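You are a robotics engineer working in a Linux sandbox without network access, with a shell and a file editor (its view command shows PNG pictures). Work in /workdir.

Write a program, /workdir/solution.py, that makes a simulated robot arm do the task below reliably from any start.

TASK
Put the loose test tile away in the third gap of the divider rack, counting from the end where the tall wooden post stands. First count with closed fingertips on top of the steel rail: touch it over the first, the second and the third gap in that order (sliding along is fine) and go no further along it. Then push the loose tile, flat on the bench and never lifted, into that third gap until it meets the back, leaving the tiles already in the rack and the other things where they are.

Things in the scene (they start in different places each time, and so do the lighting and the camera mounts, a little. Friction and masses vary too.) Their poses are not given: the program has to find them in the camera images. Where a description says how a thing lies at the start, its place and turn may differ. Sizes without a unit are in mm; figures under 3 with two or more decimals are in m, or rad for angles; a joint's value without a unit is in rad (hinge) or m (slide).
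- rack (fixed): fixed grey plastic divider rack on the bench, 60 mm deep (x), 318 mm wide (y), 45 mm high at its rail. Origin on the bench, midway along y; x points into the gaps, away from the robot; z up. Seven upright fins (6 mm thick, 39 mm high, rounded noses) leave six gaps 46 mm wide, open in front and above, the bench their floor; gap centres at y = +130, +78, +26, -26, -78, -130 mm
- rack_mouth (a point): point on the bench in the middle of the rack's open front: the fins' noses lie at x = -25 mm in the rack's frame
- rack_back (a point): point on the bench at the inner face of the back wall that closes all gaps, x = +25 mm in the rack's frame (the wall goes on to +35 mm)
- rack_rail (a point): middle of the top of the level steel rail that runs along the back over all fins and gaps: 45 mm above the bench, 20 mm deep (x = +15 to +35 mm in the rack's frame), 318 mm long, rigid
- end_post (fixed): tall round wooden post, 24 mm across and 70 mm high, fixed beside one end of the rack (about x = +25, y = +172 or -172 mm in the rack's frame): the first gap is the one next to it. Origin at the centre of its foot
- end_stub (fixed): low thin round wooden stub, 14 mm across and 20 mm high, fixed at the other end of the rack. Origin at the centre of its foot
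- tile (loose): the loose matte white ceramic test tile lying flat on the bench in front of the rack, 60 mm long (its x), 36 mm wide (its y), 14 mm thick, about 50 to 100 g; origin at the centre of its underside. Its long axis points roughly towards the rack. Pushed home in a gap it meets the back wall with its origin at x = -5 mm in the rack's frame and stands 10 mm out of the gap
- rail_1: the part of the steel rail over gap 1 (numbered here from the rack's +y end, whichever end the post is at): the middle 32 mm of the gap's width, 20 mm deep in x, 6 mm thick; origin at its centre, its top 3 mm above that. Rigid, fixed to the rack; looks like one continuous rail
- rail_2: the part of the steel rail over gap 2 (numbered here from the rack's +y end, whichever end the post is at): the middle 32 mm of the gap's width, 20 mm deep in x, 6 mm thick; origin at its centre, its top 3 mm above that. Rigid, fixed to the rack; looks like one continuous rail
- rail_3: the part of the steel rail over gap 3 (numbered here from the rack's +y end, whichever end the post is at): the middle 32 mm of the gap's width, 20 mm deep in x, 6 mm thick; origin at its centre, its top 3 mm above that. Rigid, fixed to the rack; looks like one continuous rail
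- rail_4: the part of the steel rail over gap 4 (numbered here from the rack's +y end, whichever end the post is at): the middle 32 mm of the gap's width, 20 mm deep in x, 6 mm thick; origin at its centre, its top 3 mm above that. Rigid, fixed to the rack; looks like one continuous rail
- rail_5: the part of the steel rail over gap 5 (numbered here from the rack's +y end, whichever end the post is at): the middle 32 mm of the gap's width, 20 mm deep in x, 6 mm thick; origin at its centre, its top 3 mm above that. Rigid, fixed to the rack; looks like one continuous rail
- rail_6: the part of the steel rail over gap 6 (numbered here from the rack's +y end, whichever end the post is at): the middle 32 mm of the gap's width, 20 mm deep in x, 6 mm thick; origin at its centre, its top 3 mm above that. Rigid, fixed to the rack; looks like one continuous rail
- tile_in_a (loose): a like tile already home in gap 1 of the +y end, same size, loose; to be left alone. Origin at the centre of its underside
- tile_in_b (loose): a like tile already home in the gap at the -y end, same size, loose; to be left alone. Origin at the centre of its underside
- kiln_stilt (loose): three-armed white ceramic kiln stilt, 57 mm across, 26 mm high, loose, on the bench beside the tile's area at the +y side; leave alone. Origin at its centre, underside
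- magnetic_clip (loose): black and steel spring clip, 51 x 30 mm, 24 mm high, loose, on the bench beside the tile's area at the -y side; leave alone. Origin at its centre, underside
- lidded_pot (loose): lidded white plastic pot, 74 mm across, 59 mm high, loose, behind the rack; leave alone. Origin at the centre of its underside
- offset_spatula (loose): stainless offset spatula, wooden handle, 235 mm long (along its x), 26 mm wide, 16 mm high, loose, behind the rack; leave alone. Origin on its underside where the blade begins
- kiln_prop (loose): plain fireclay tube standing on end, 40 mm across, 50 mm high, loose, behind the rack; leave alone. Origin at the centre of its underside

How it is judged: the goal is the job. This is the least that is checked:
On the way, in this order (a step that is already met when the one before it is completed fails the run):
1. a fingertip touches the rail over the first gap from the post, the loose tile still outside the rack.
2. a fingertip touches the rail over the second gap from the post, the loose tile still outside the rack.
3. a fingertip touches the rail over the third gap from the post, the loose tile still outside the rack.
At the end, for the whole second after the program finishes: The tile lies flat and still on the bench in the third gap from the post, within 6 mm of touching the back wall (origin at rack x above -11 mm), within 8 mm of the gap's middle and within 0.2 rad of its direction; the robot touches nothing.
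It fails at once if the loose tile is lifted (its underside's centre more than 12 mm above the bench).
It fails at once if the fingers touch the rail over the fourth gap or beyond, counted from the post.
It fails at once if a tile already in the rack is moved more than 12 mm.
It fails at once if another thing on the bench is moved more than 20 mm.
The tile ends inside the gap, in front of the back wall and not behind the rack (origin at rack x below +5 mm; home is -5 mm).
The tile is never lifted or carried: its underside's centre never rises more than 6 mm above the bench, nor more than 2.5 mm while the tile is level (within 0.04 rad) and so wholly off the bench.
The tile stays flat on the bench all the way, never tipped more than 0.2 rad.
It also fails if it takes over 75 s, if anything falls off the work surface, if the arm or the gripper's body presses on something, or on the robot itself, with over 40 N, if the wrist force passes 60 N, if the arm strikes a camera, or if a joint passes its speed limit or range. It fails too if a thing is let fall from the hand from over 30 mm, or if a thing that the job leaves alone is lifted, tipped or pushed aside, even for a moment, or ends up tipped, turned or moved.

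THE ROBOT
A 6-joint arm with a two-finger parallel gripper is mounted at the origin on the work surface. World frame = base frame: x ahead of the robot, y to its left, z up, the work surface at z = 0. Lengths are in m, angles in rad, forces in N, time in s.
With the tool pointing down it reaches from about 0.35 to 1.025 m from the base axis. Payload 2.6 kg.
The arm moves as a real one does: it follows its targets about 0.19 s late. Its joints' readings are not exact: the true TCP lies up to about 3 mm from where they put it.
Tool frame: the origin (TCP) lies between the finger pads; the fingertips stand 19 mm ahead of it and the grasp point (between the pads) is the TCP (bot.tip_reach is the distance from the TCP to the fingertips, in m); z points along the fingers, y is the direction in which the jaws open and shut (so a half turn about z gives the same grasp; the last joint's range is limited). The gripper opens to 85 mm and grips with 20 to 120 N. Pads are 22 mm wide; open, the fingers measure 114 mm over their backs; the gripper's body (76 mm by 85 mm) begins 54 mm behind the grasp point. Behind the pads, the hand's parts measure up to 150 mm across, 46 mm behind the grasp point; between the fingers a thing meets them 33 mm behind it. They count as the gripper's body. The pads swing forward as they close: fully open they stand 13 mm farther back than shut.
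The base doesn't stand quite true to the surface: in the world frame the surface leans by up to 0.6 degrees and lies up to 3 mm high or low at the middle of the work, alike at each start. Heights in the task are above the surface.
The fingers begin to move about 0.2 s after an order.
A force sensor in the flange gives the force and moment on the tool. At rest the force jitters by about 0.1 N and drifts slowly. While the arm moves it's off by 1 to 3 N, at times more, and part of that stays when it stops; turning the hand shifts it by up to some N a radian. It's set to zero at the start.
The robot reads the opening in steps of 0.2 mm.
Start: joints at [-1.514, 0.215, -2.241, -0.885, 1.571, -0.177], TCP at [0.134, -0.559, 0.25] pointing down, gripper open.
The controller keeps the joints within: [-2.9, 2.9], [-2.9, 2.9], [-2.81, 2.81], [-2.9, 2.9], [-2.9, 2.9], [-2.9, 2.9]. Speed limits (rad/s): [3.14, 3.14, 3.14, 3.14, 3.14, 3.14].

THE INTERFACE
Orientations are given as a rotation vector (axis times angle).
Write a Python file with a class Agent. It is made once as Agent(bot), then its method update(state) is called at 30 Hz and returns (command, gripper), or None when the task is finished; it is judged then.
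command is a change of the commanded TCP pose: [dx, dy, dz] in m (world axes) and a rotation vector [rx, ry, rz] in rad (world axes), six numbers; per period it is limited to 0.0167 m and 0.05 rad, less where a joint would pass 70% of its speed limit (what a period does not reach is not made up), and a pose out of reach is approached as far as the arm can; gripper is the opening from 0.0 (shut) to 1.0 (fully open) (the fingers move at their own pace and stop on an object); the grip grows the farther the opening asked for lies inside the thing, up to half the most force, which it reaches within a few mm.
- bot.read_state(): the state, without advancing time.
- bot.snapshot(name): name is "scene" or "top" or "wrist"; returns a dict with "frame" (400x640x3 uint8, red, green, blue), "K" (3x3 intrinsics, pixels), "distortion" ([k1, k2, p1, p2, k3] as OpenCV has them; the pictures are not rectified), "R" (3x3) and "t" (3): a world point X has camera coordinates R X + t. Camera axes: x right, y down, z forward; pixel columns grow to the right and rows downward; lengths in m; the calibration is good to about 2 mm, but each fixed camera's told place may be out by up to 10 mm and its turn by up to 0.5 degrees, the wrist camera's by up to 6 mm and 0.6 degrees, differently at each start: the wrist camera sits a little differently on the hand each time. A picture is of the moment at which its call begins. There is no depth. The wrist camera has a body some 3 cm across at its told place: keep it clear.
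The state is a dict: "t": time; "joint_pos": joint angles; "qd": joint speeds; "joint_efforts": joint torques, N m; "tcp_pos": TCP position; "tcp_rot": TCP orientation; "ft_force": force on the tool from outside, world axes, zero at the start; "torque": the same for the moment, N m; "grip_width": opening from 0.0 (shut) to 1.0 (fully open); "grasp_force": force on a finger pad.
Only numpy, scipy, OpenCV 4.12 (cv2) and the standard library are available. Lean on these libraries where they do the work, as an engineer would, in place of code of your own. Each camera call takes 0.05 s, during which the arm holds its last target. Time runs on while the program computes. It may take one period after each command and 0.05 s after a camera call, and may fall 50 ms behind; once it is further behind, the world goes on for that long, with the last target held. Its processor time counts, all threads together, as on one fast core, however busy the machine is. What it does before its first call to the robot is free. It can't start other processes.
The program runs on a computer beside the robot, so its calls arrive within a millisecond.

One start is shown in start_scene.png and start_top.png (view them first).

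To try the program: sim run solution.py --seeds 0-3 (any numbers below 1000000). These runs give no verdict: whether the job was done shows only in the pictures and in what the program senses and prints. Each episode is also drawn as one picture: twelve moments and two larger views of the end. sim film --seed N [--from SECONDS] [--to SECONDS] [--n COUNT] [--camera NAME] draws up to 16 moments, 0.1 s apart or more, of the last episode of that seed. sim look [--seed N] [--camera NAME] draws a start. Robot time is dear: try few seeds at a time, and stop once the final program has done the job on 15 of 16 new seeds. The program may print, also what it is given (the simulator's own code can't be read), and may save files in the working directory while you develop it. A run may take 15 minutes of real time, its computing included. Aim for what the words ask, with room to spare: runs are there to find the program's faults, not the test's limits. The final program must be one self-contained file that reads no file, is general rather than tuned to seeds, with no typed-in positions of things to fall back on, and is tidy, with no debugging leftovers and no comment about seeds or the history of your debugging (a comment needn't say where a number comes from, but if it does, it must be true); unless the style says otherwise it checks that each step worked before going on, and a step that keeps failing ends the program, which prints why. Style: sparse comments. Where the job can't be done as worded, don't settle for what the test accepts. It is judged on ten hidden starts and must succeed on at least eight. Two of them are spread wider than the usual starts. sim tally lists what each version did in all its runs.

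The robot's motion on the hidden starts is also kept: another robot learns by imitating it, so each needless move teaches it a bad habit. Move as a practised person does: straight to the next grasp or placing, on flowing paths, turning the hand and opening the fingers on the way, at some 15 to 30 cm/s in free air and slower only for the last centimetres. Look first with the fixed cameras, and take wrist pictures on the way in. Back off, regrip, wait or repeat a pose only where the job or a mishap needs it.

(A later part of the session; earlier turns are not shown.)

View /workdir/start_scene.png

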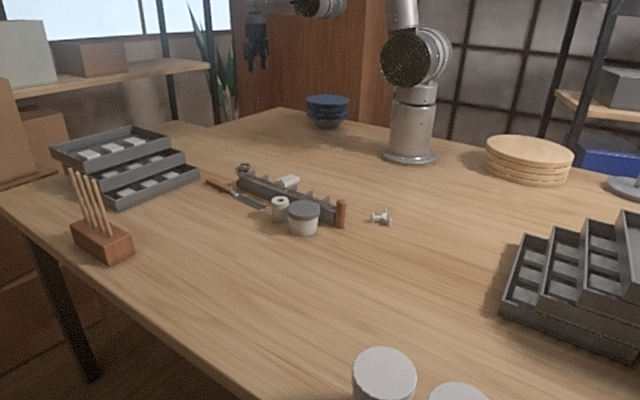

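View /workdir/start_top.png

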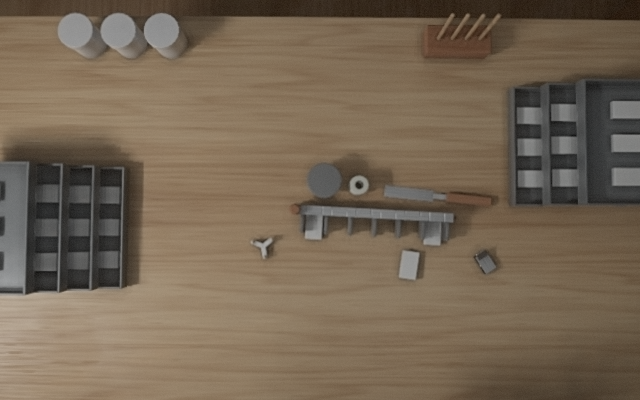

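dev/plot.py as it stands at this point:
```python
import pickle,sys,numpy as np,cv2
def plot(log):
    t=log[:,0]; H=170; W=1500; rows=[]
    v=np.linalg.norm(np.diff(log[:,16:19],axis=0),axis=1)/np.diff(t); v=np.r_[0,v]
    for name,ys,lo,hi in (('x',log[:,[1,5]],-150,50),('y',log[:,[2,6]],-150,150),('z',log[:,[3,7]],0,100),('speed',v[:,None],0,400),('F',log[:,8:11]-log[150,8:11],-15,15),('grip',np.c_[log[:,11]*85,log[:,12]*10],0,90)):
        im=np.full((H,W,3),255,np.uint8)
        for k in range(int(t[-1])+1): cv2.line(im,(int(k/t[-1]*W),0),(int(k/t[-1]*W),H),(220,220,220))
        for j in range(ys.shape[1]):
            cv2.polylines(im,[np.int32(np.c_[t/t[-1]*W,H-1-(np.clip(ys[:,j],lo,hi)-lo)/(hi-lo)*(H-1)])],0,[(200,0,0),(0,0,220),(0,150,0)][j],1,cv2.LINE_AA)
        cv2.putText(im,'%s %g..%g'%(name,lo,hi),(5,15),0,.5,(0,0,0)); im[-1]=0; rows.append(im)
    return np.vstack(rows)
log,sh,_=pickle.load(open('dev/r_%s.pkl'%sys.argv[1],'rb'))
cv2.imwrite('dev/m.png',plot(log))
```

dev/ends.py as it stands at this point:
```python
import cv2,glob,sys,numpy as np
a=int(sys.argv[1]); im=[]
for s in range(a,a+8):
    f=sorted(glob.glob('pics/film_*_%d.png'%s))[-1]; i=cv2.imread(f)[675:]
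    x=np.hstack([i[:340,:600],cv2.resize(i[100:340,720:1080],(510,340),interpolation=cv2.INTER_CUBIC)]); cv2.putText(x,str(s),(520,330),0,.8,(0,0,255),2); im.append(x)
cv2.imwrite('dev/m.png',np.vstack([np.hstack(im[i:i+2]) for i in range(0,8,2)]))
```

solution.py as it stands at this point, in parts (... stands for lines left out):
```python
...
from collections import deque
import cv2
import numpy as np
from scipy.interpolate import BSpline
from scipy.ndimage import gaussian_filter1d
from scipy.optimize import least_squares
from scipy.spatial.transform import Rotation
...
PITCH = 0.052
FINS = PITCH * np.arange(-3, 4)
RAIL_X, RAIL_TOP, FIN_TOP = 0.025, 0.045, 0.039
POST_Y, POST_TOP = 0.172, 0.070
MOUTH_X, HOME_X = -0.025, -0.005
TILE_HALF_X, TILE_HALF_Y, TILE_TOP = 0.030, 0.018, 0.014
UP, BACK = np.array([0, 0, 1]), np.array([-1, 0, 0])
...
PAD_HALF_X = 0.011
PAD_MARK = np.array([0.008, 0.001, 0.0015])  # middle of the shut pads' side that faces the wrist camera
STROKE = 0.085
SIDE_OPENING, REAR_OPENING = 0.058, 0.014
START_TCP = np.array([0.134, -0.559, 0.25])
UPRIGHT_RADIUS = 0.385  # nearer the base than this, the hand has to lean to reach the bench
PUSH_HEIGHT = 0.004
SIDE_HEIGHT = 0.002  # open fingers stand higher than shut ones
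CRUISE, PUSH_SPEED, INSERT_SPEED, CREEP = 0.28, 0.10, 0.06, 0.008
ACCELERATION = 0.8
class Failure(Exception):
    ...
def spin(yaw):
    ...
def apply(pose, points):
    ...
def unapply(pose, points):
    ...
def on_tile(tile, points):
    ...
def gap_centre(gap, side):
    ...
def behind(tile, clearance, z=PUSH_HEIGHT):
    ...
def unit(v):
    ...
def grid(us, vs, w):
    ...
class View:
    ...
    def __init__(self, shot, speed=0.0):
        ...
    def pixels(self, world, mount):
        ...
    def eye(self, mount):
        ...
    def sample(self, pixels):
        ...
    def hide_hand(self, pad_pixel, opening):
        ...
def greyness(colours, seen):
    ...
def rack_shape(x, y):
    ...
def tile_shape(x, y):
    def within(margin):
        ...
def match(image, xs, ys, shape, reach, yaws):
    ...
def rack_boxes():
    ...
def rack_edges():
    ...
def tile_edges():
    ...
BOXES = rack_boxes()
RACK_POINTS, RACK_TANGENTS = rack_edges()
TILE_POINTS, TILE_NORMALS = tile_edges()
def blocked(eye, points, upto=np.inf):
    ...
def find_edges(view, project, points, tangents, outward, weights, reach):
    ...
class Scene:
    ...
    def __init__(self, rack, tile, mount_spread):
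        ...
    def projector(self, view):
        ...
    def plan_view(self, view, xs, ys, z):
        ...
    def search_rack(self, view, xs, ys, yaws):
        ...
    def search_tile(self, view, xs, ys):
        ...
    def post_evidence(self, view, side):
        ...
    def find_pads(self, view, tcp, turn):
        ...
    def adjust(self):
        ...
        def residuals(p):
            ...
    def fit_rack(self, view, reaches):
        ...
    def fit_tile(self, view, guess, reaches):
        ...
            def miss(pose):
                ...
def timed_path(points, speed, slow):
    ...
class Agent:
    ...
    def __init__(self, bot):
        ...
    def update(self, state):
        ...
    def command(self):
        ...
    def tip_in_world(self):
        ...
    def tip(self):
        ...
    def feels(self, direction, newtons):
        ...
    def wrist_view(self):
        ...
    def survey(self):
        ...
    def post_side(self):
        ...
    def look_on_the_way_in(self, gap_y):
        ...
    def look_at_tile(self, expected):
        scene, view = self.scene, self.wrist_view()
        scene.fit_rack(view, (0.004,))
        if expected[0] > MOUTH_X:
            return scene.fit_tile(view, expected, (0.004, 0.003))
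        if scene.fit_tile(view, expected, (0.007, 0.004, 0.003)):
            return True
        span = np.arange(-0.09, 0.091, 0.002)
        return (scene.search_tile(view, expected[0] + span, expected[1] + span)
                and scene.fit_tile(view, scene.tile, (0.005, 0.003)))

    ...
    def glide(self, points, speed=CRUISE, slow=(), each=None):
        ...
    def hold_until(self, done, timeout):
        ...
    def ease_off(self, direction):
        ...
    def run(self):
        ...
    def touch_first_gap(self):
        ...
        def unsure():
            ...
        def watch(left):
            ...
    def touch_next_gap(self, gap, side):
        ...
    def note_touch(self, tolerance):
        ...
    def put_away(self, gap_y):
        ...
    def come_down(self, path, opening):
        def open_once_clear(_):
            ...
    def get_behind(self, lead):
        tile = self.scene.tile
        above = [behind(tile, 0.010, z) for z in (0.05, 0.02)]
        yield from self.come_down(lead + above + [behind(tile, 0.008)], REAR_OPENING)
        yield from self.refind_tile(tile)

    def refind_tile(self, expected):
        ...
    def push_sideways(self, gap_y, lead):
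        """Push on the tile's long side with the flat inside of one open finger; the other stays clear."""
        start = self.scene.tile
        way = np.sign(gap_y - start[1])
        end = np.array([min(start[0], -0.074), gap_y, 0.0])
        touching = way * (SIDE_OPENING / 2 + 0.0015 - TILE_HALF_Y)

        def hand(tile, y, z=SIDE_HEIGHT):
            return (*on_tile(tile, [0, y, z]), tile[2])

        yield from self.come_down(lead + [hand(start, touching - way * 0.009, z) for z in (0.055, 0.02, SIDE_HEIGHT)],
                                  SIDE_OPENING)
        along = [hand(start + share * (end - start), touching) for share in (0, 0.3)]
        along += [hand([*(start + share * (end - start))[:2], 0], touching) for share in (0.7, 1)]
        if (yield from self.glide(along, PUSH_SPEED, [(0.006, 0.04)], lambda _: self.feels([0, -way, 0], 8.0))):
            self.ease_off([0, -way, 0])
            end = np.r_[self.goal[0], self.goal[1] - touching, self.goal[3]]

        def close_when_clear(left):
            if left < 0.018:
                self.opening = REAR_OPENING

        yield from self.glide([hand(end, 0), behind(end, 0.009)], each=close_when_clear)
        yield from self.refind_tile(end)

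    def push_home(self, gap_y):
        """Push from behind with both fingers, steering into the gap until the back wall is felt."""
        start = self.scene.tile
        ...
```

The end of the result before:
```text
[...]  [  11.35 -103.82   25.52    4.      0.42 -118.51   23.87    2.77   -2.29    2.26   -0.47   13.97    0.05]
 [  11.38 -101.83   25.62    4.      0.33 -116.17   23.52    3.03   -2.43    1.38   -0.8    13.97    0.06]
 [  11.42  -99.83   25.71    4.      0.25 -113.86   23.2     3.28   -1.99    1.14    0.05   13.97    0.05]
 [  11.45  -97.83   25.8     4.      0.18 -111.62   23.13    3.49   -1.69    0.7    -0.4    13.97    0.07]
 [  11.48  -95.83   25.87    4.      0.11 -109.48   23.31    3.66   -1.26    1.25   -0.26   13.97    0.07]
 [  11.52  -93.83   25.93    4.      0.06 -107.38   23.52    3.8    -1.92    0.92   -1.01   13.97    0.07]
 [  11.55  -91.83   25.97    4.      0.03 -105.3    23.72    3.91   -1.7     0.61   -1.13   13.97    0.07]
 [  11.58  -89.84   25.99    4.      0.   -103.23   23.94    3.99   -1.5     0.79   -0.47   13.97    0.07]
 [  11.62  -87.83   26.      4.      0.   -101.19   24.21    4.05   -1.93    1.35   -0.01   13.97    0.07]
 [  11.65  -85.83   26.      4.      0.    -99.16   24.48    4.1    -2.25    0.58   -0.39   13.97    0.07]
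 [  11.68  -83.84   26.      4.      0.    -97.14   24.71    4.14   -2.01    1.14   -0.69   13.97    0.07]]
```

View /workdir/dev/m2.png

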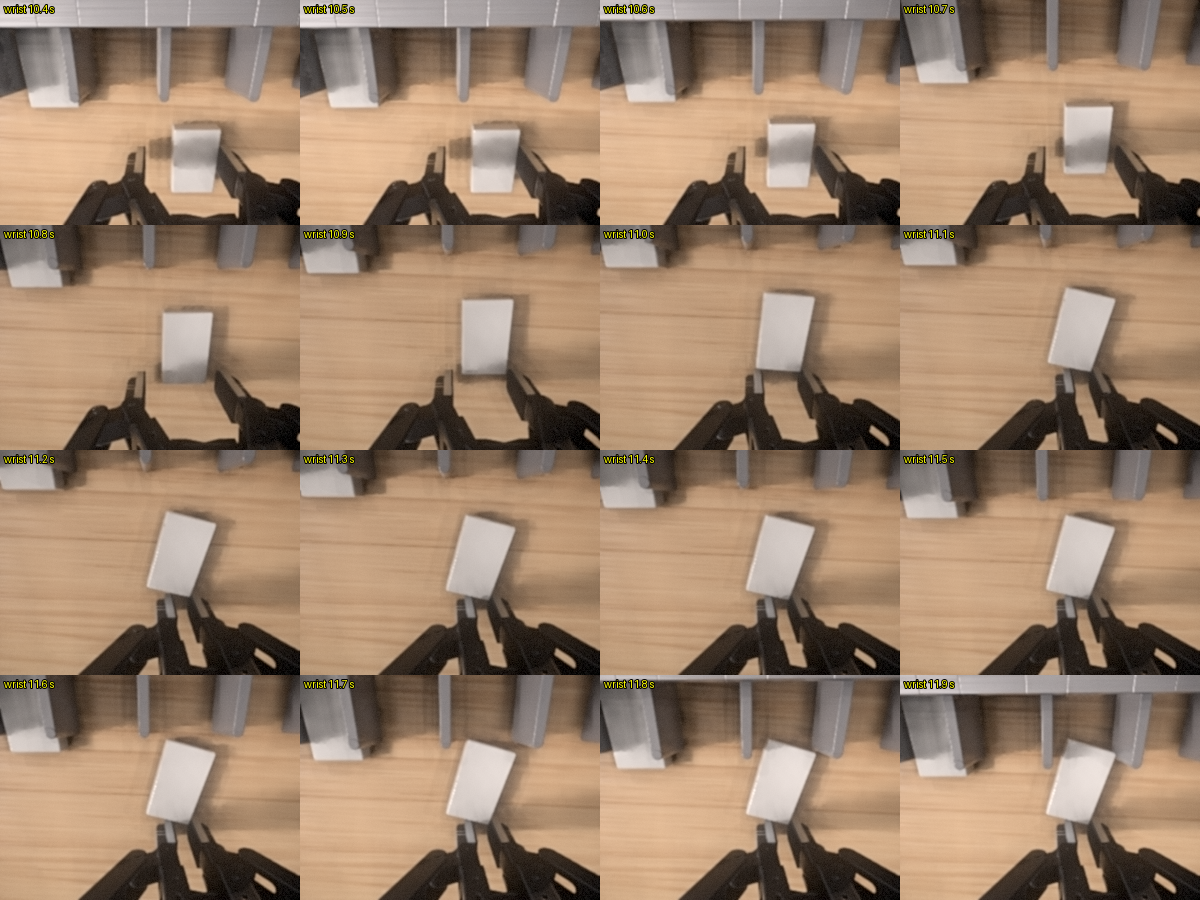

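```bash
cd /workdir; python - <<'E'
s=open('solution.py').read()
def rep(a,b):
    global s
    assert s.count(a)==1,(s.count(a),a); s=s.replace(a,b)
rep("            if left < 0.018:","            if left < 0.010:")
rep("behind(end, 0.009)]","behind(end, 0.019)]")
rep("[behind(tile, 0.010, z) for z in (0.05, 0.02)]","[behind(tile, 0.013, z) for z in (0.05, 0.02)]")
rep("above + [behind(tile, 0.008)]","above + [behind(tile, 0.011)]")
rep('''        if expected[0] > MOUTH_X:
            return scene.fit_tile(view, expected, (0.004, 0.003))
        if scene.fit_tile(view, expected, (0.007, 0.004, 0.003)):
            return True
        span = np.arange(-0.09, 0.091, 0.002)
        return (scene.search_tile(view, expected[0] + span, expected[1] + span)
''','''        in_gap = expected[0] > MOUTH_X
        tries = [(0, 0.004), (-0.2, 0.007), (0.2, 0.007)] if in_gap else [(0, 0.009)]
        if any(scene.fit_tile(view, expected + [0, 0, yaw], (reach, 0.004, 0.003)) for yaw, reach in tries):
            return True
        span = np.arange(-0.09, 0.091, 0.002)
        return (not in_gap and scene.search_tile(view, expected[0] + span, expected[1] + span)
''')
open('solution.py','w').write(s)
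E
cat > dev/t7.py <<'E'
import pickle,glob,sys
sys.path.insert(0,'.'); from solution import *
np.set_printoptions(precision=1,suppress=True,linewidth=200)
log,sh,rack=pickle.load(open('dev/r_2140.pkl','rb'))
sc=Scene(rack,None,(.005,.005)); n,c,st=sh[1]; sc.find_pads(View(c),st['tcp_pos'],Rotation.from_rotvec(st['tcp_rot']).as_matrix()); sc.touches=[apply(rack,np.array([.025,0,.045]))]
class B:
    def read_state(s): return s.st
    def snapshot(s,n): return s.c
b=B(); b.st=st; a=Agent(b); a.scene=sc; a.speed=.1
for (n,c,st),x in zip(sh[2:],[None]*3+[-.079,-.0127,-.0127,-.0127,-.005]):
    b.st,b.c=st,c
    if x is None: sc.fit_rack(a.wrist_view(),(.005,))
    else: print(a.look_at_tile(np.array([x,.026,0])),sc.tile*1000)
E
python dev/t7.py; cat solution.py dev/tail.py > dev/dbg.py; sim run dev/dbg.py --seeds 111 | tail -14; python dev/plot.py 2140
```

View /workdir/dev/m.png

```text
True [-85.1  24.8   0.9]
True [ -18.2   29.4 -299.6]
True [ -18.4   29.5 -304.6]
True [ -18.3   29.5 -306.4]
True [ -5.2  29.  -63.3]
    contact t=6.38 [24.7 78.1 45. ]
    contact t=7.45 [23.6 26.2 45. ]
    look t=10.85 [-122.    27.8    3.9] 0.68
       fit_rack False [569.7  47.7  -3.4  -0.8   0.1  54.7] [ 0.8  3.1  0.2 -1.   0.2 -1.3]
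       fit_tile True [-84.9  25.8   0.3]
    contact t=13.33 [-46.2  25.8   4.2]
    look t=13.80 [-60.4  27.6  29.1] 0.16
       fit_rack True [568.7  48.3  -3.5  -0.7  -0.   55.8] [ 0.5  3.4  0.2  1.6  2.3 -1.5]
       fit_tile True [-4.3 26.  -1.4]
    Counted three gaps; the tile is home in the third, an estimated 0.0 mm off its middle and 0.0 mm from the back.
    post {1: [1.4600000381469727, 1.309999942779541, 1.440000057220459, 1.4199999570846558], -1: [1.0099999904632568, 0.9800000190734863]} minq3 -2.652648065848338
    file 2140
seed 111 drawn, picture: /workdir/pics/film_34_111.png
1 run
```

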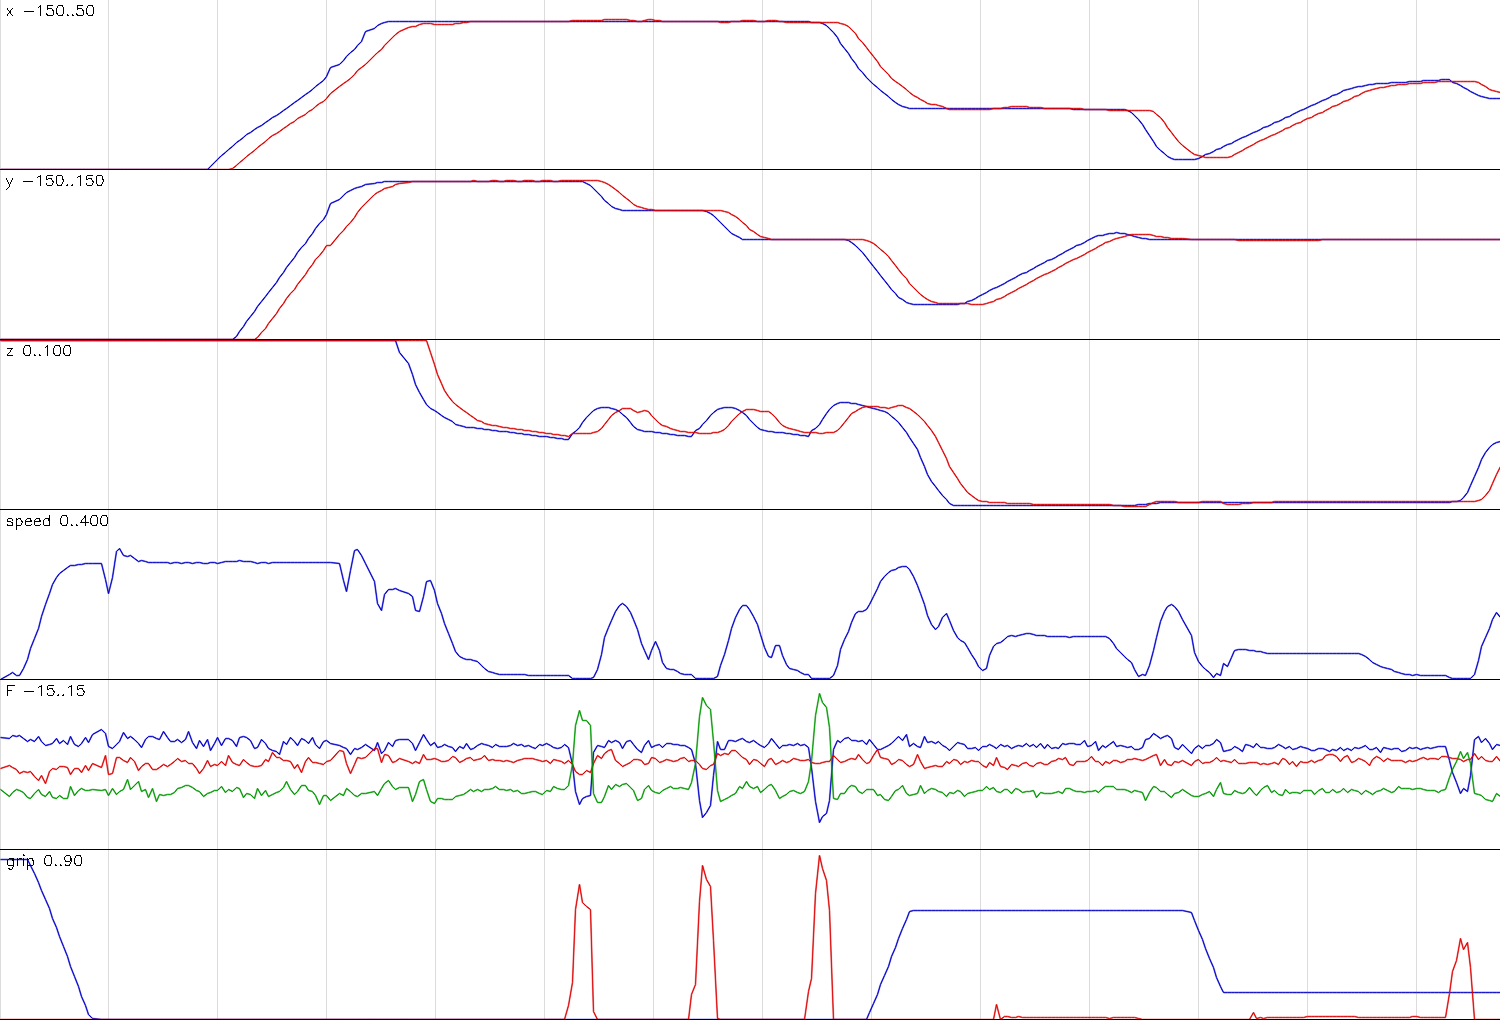

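```bash
cd /workdir; sim run solution.py --seeds 200-207 | grep -v -e drawn -e printed; python dev/ends.py 200
```

View /workdir/dev/m.png

```text
seed 200: ran (15.48 s)
  peaks (forces smoothed over 0.04 s; joint_speed as a share of its limit): {'wrist_N': 14.72, 'joint_speed': 0.19}
    Counted three gaps; the tile is home in the third, an estimated 0.7 mm off its middle and 0.0 mm from the back.
seed 201: ran (15.28 s)
  peaks (forces smoothed over 0.04 s; joint_speed as a share of its limit): {'wrist_N': 17.7, 'joint_speed': 0.24}
    Counted three gaps; the tile is home in the third, an estimated 0.6 mm off its middle and 0.0 mm from the back.
seed 202: ran (13.55 s)
  peaks (forces smoothed over 0.04 s; joint_speed as a share of its limit): {'wrist_N': 18.44, 'joint_speed': 0.29}
    Counted three gaps; the tile is home in the third, an estimated 0.8 mm off its middle and 0.0 mm from the back.
seed 203: ran (13.58 s)
  peaks (forces smoothed over 0.04 s; joint_speed as a share of its limit): {'wrist_N': 17.65, 'joint_speed': 0.31}
    Counted three gaps; the tile is home in the third, an estimated 1.3 mm off its middle and 0.0 mm from the back.
seed 204: ran (14.32 s)
  peaks (forces smoothed over 0.04 s; joint_speed as a share of its limit): {'wrist_N': 16.35, 'joint_speed': 0.22}
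    Counted three gaps; the tile is home in the third, an estimated 0.2 mm off its middle and 0.0 mm from the back.
seed 205: ran (13.47 s)
  peaks (forces smoothed over 0.04 s; joint_speed as a share of its limit): {'wrist_N': 16.35, 'joint_speed': 0.27}
    Counted three gaps; the tile is home in the third, an estimated 0.1 mm off its middle and 0.0 mm from the back.
seed 206: ran (14.08 s)
  peaks (forces smoothed over 0.04 s; joint_speed as a share of its limit): {'wrist_N': 14.85, 'joint_speed': 0.19}
    Counted three gaps; the tile is home in the third, an estimated 1.3 mm off its middle and 0.0 mm from the back.
seed 207: ran (13.88 s)
  peaks (forces smoothed over 0.04 s; joint_speed as a share of its limit): {'wrist_N': 18.42, 'joint_speed': 0.27}
    Counted three gaps; the tile is home in the third, an estimated 0.5 mm off its middle and 0.0 mm from the back.
8 run
```

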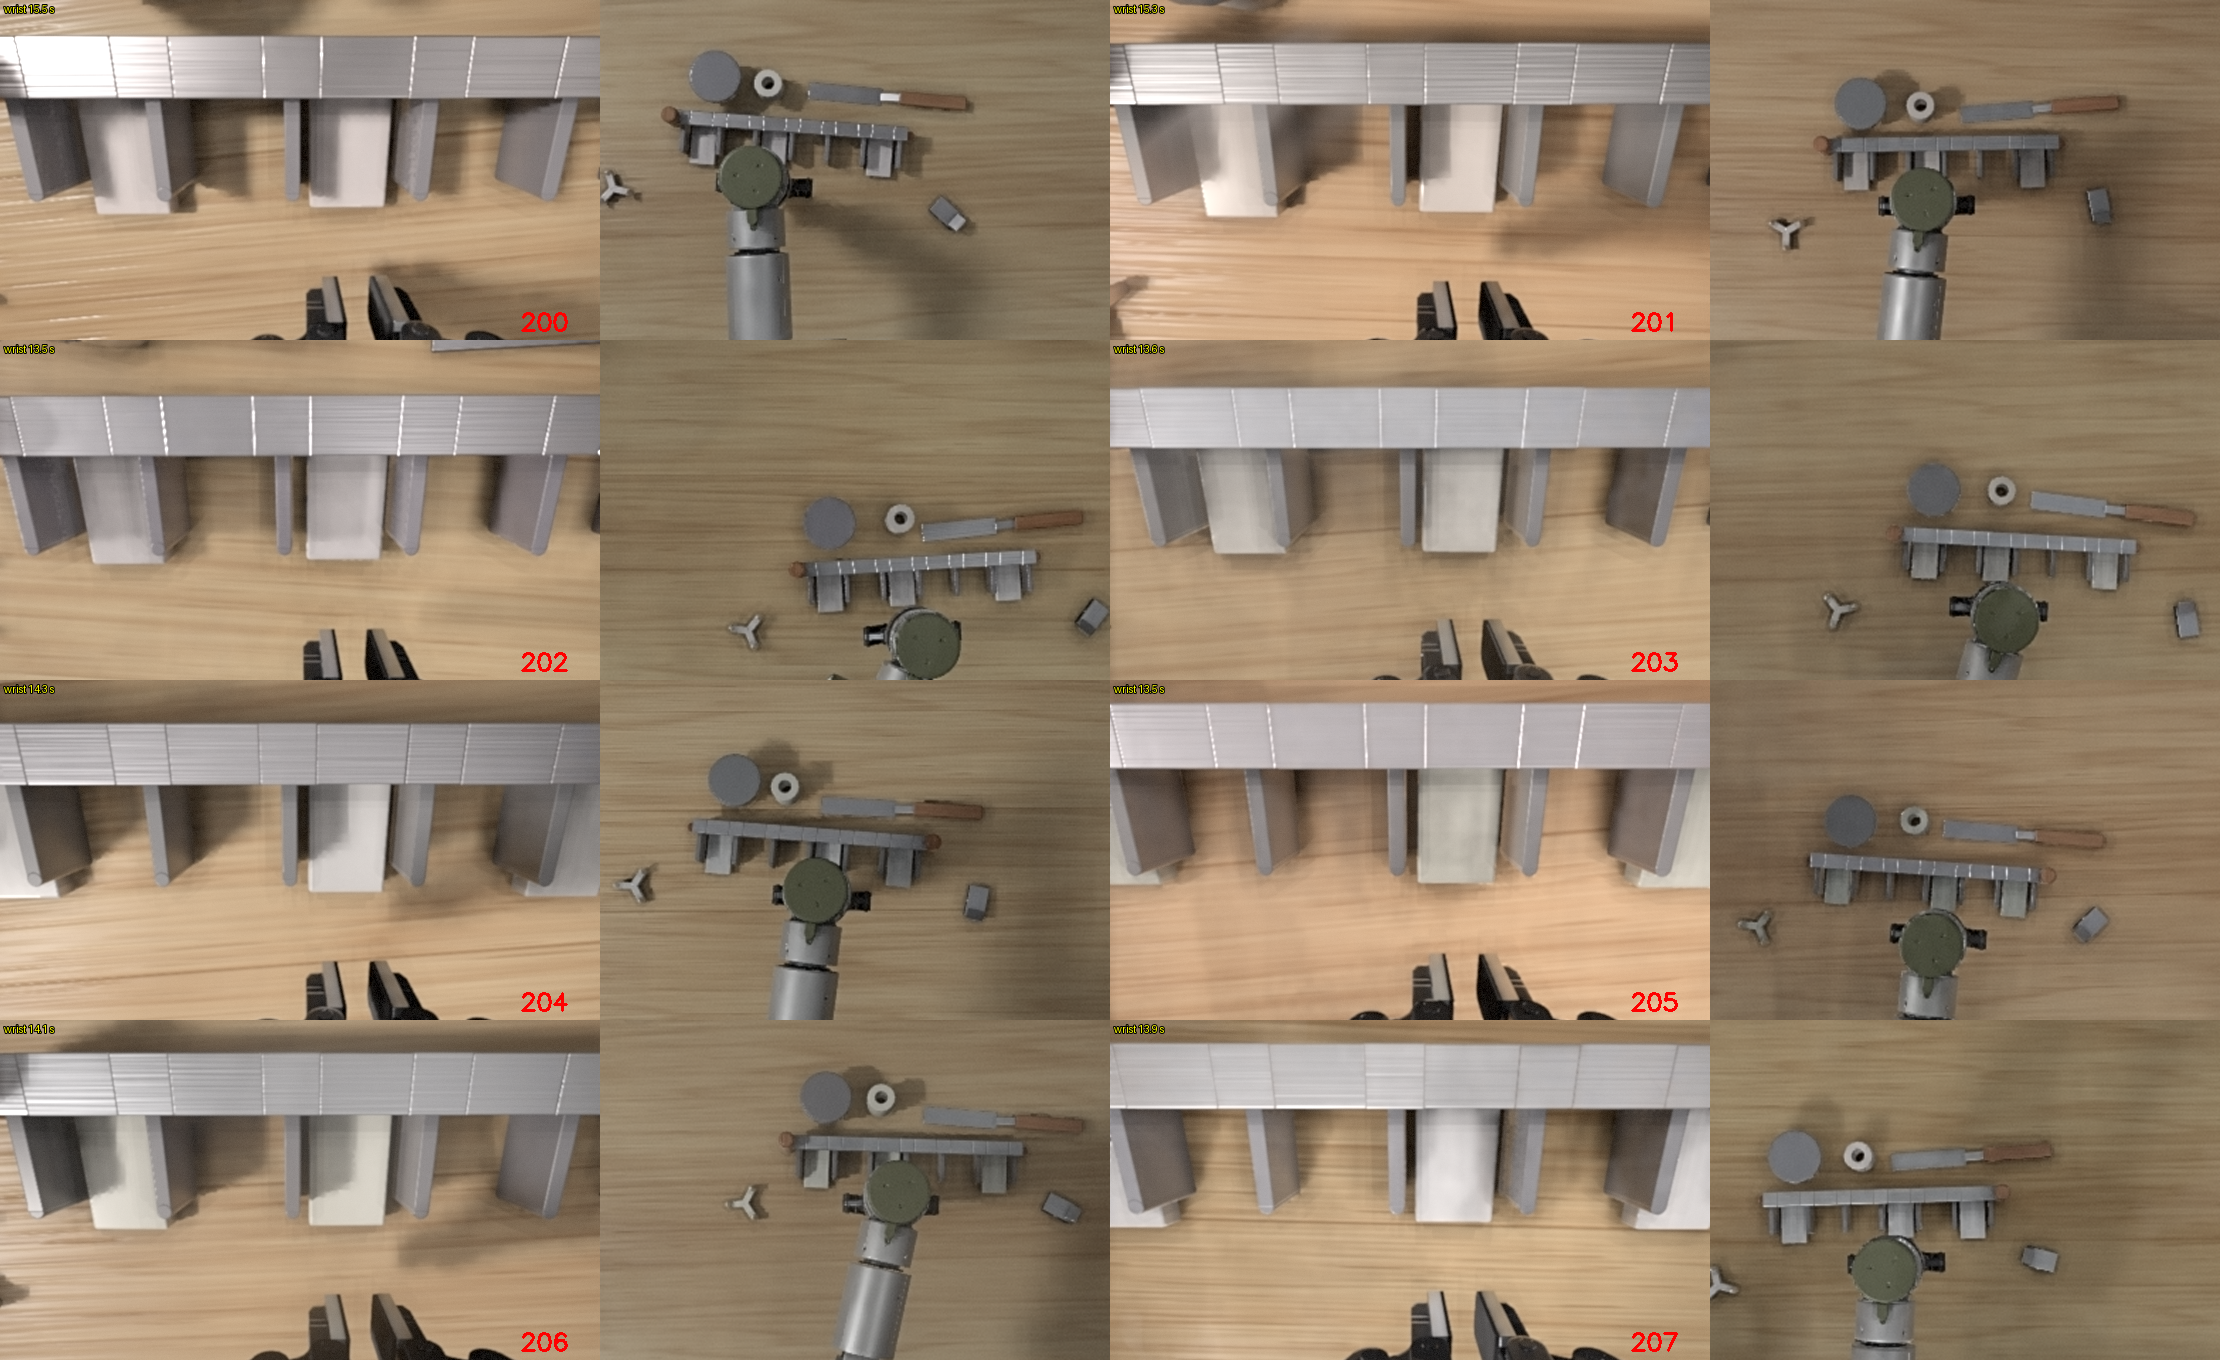

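```bash
cd /workdir; sim run solution.py --seeds 208-215 | grep -v -e drawn -e printed; python dev/ends.py 208; sim tally solution.py | tail -3; grep -n -e open\( -e pickle -e seed solution.py; tail -42 solution.py
```

View /workdir/dev/m.png

```text
seed 208: ran (14.15 s)
  peaks (forces smoothed over 0.04 s; joint_speed as a share of its limit): {'wrist_N': 20.83, 'joint_speed': 0.3}
    Counted three gaps; the tile is home in the third, an estimated 0.9 mm off its middle and 0.0 mm from the back.
seed 209: ran (13.85 s)
  peaks (forces smoothed over 0.04 s; joint_speed as a share of its limit): {'wrist_N': 16.92, 'joint_speed': 0.32}
    Counted three gaps; the tile is home in the third, an estimated 0.6 mm off its middle and 0.0 mm from the back.
seed 210: ran (13.92 s)
  peaks (forces smoothed over 0.04 s; joint_speed as a share of its limit): {'wrist_N': 17.14, 'joint_speed': 0.28}
    Counted three gaps; the tile is home in the third, an estimated 1.1 mm off its middle and 0.0 mm from the back.
seed 211: ran (13.68 s)
  peaks (forces smoothed over 0.04 s; joint_speed as a share of its limit): {'wrist_N': 18.33, 'joint_speed': 0.22}
    Counted three gaps; the tile is home in the third, an estimated 0.8 mm off its middle and 0.0 mm from the back.
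seed 212: ran (13.52 s)
  peaks (forces smoothed over 0.04 s; joint_speed as a share of its limit): {'wrist_N': 18.19, 'joint_speed': 0.23}
    Counted three gaps; the tile is home in the third, an estimated 0.7 mm off its middle and 0.0 mm from the back.
seed 213: ran (13.05 s)
  peaks (forces smoothed over 0.04 s; joint_speed as a share of its limit): {'wrist_N': 17.72, 'joint_speed': 0.21}
    Counted three gaps; the tile is home in the third, an estimated 0.2 mm off its middle and 0.0 mm from the back.
seed 214: ran (14.78 s)
  peaks (forces smoothed over 0.04 s; joint_speed as a share of its limit): {'wrist_N': 18.87, 'joint_speed': 0.23}
    Counted three gaps; the tile is home in the third, an estimated 0.9 mm off its middle and 0.0 mm from the back.
seed 215: ran (14.12 s)
  peaks (forces smoothed over 0.04 s; joint_speed as a share of its limit): {'wrist_N': 15.59, 'joint_speed': 0.29}
    Counted three gaps; the tile is home in the third, an estimated 0.4 mm off its middle and 0.0 mm from the back.
8 run
version 9, dev/dbg.py: 1 runs, on seeds 111; peak wrist force 19 N, highest fall 0 mm, largest shift of a thing to be left alone 0 mm
version 10, dev/dbg.py: 1 runs, on seeds 111; peak wrist force 19 N, highest fall 0 mm, largest shift of a thing to be left alone 0 mm
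version 11, solution.py as it stands: 16 runs, on seeds 200-215; peak wrist force 21 N, highest fall 0 mm, largest shift of a thing to be left alone 0 mm

        yield from self.come_down(lead + [hand(start, touching - way * 0.009, z) for z in (0.055, 0.02, SIDE_HEIGHT)],
                                  SIDE_OPENING)
        along = [hand(start + share * (end - start), touching) for share in (0, 0.3)]
        along += [hand([*(start + share * (end - start))[:2], 0], touching) for share in (0.7, 1)]
        if (yield from self.glide(along, PUSH_SPEED, [(0.006, 0.04)], lambda _: self.feels([0, -way, 0], 8.0))):
            self.ease_off([0, -way, 0])
            end = np.r_[self.goal[0], self.goal[1] - touching, self.goal[3]]

        def close_when_clear(left):
            if left < 0.010:
                self.opening = REAR_OPENING

        yield from self.glide([hand(end, 0), behind(end, 0.019)], each=close_when_clear)
        yield from self.refind_tile(end)

    def push_home(self, gap_y):
        """Push from behind with both fingers, steering into the gap until the back wall is felt."""
        start = self.scene.tile
        if not (yield from self.hold_until(lambda: self.state["grip_width"] * STROKE < SIDE_OPENING - 0.004, 1.0)):
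            raise Failure("the fingers did not close")
        course = [start]
        if start[0] < -0.065:
            course += [(*on_tile(start, [0.008, 0, 0])[:2], 0.6 * start[2]), (-0.055, gap_y, 0)]
        course += [(x, gap_y, 0) for x in (-0.04, -0.02) if x > start[0]] + [(HOME_X + 0.008, gap_y, 0)]
        path = [behind(start, 0.004)] + [behind(tile, 0) for tile in course]
        felt = yield from self.glide(path, INSERT_SPEED, [(0.017, 0.025), (0.0115, CREEP)],
                                     lambda _: self.feels(BACK, 4.0))
        reached = self.tip()[0] + PAD_HALF_X + TILE_HALF_X
        self.ease_off(BACK)
        x, y = self.goal[:2]
        home = felt and reached > HOME_X - 0.005
        clear = [(x - 0.012, y, PUSH_HEIGHT, 0)] + [(x - 0.02, y, 0.04, 0)] * int(home)
        yield from self.glide(clear)
        yield from self.hold_until(lambda: self.tip()[0] < x - 0.010, 1.0)
        expected = np.array([reached, gap_y, 0])
        if not home:
            yield from self.refind_tile(expected)
        elif not self.look_at_tile(expected):
            self.scene.tile = expected
        x, y, yaw = self.scene.tile
        return x > HOME_X - 0.004 and abs(y - gap_y) < 0.007 and abs(yaw) < 0.18
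```

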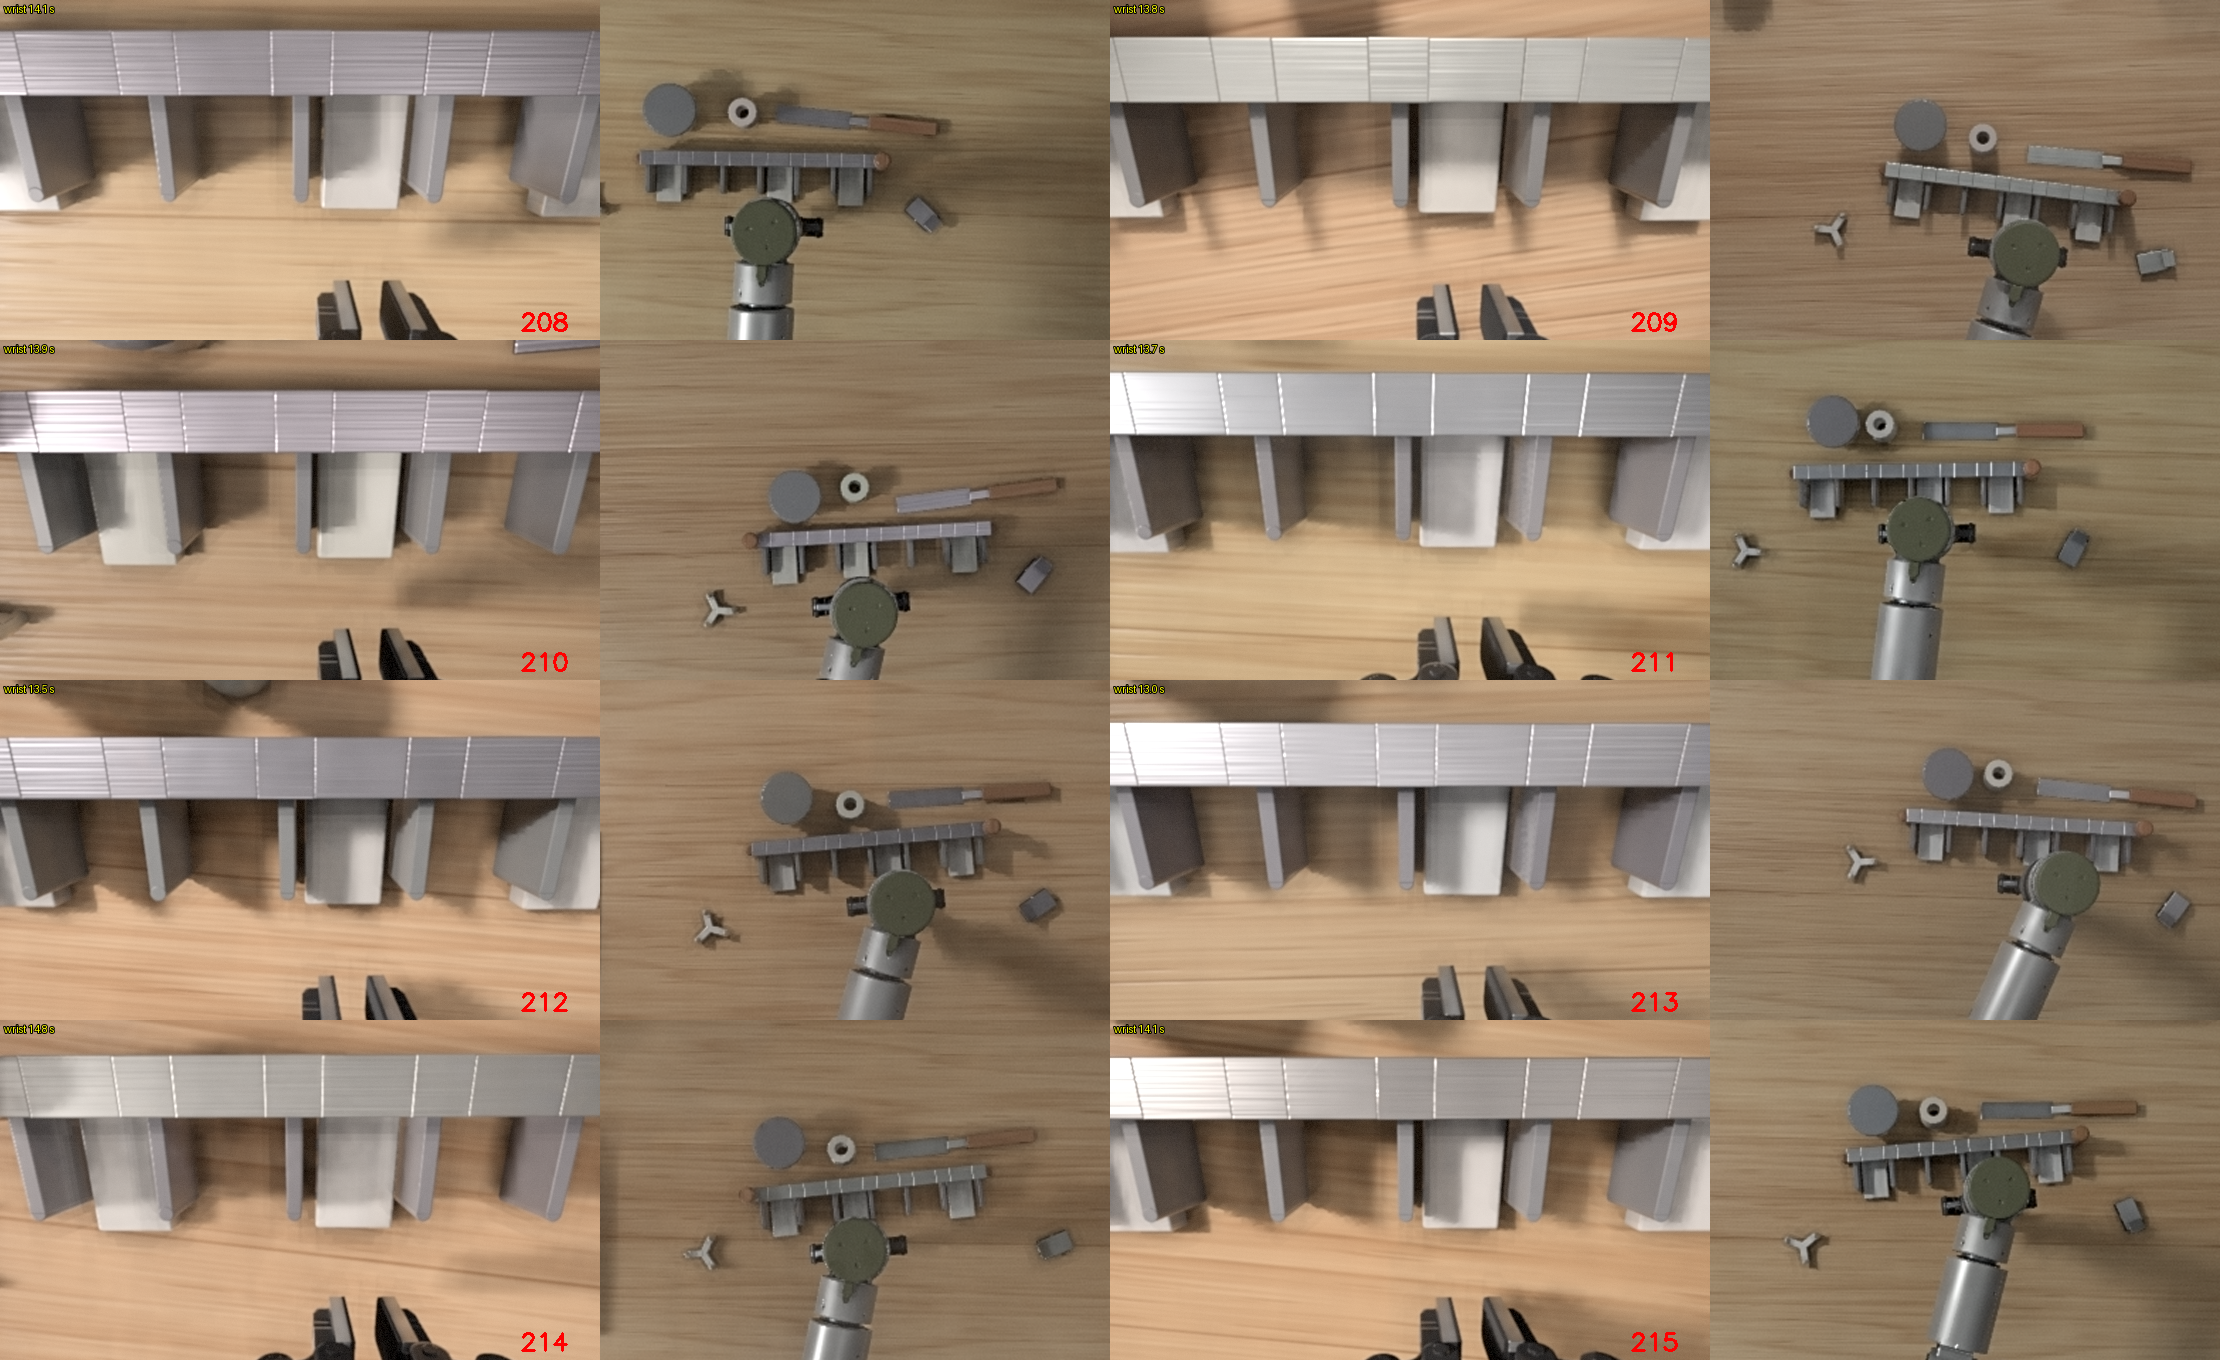

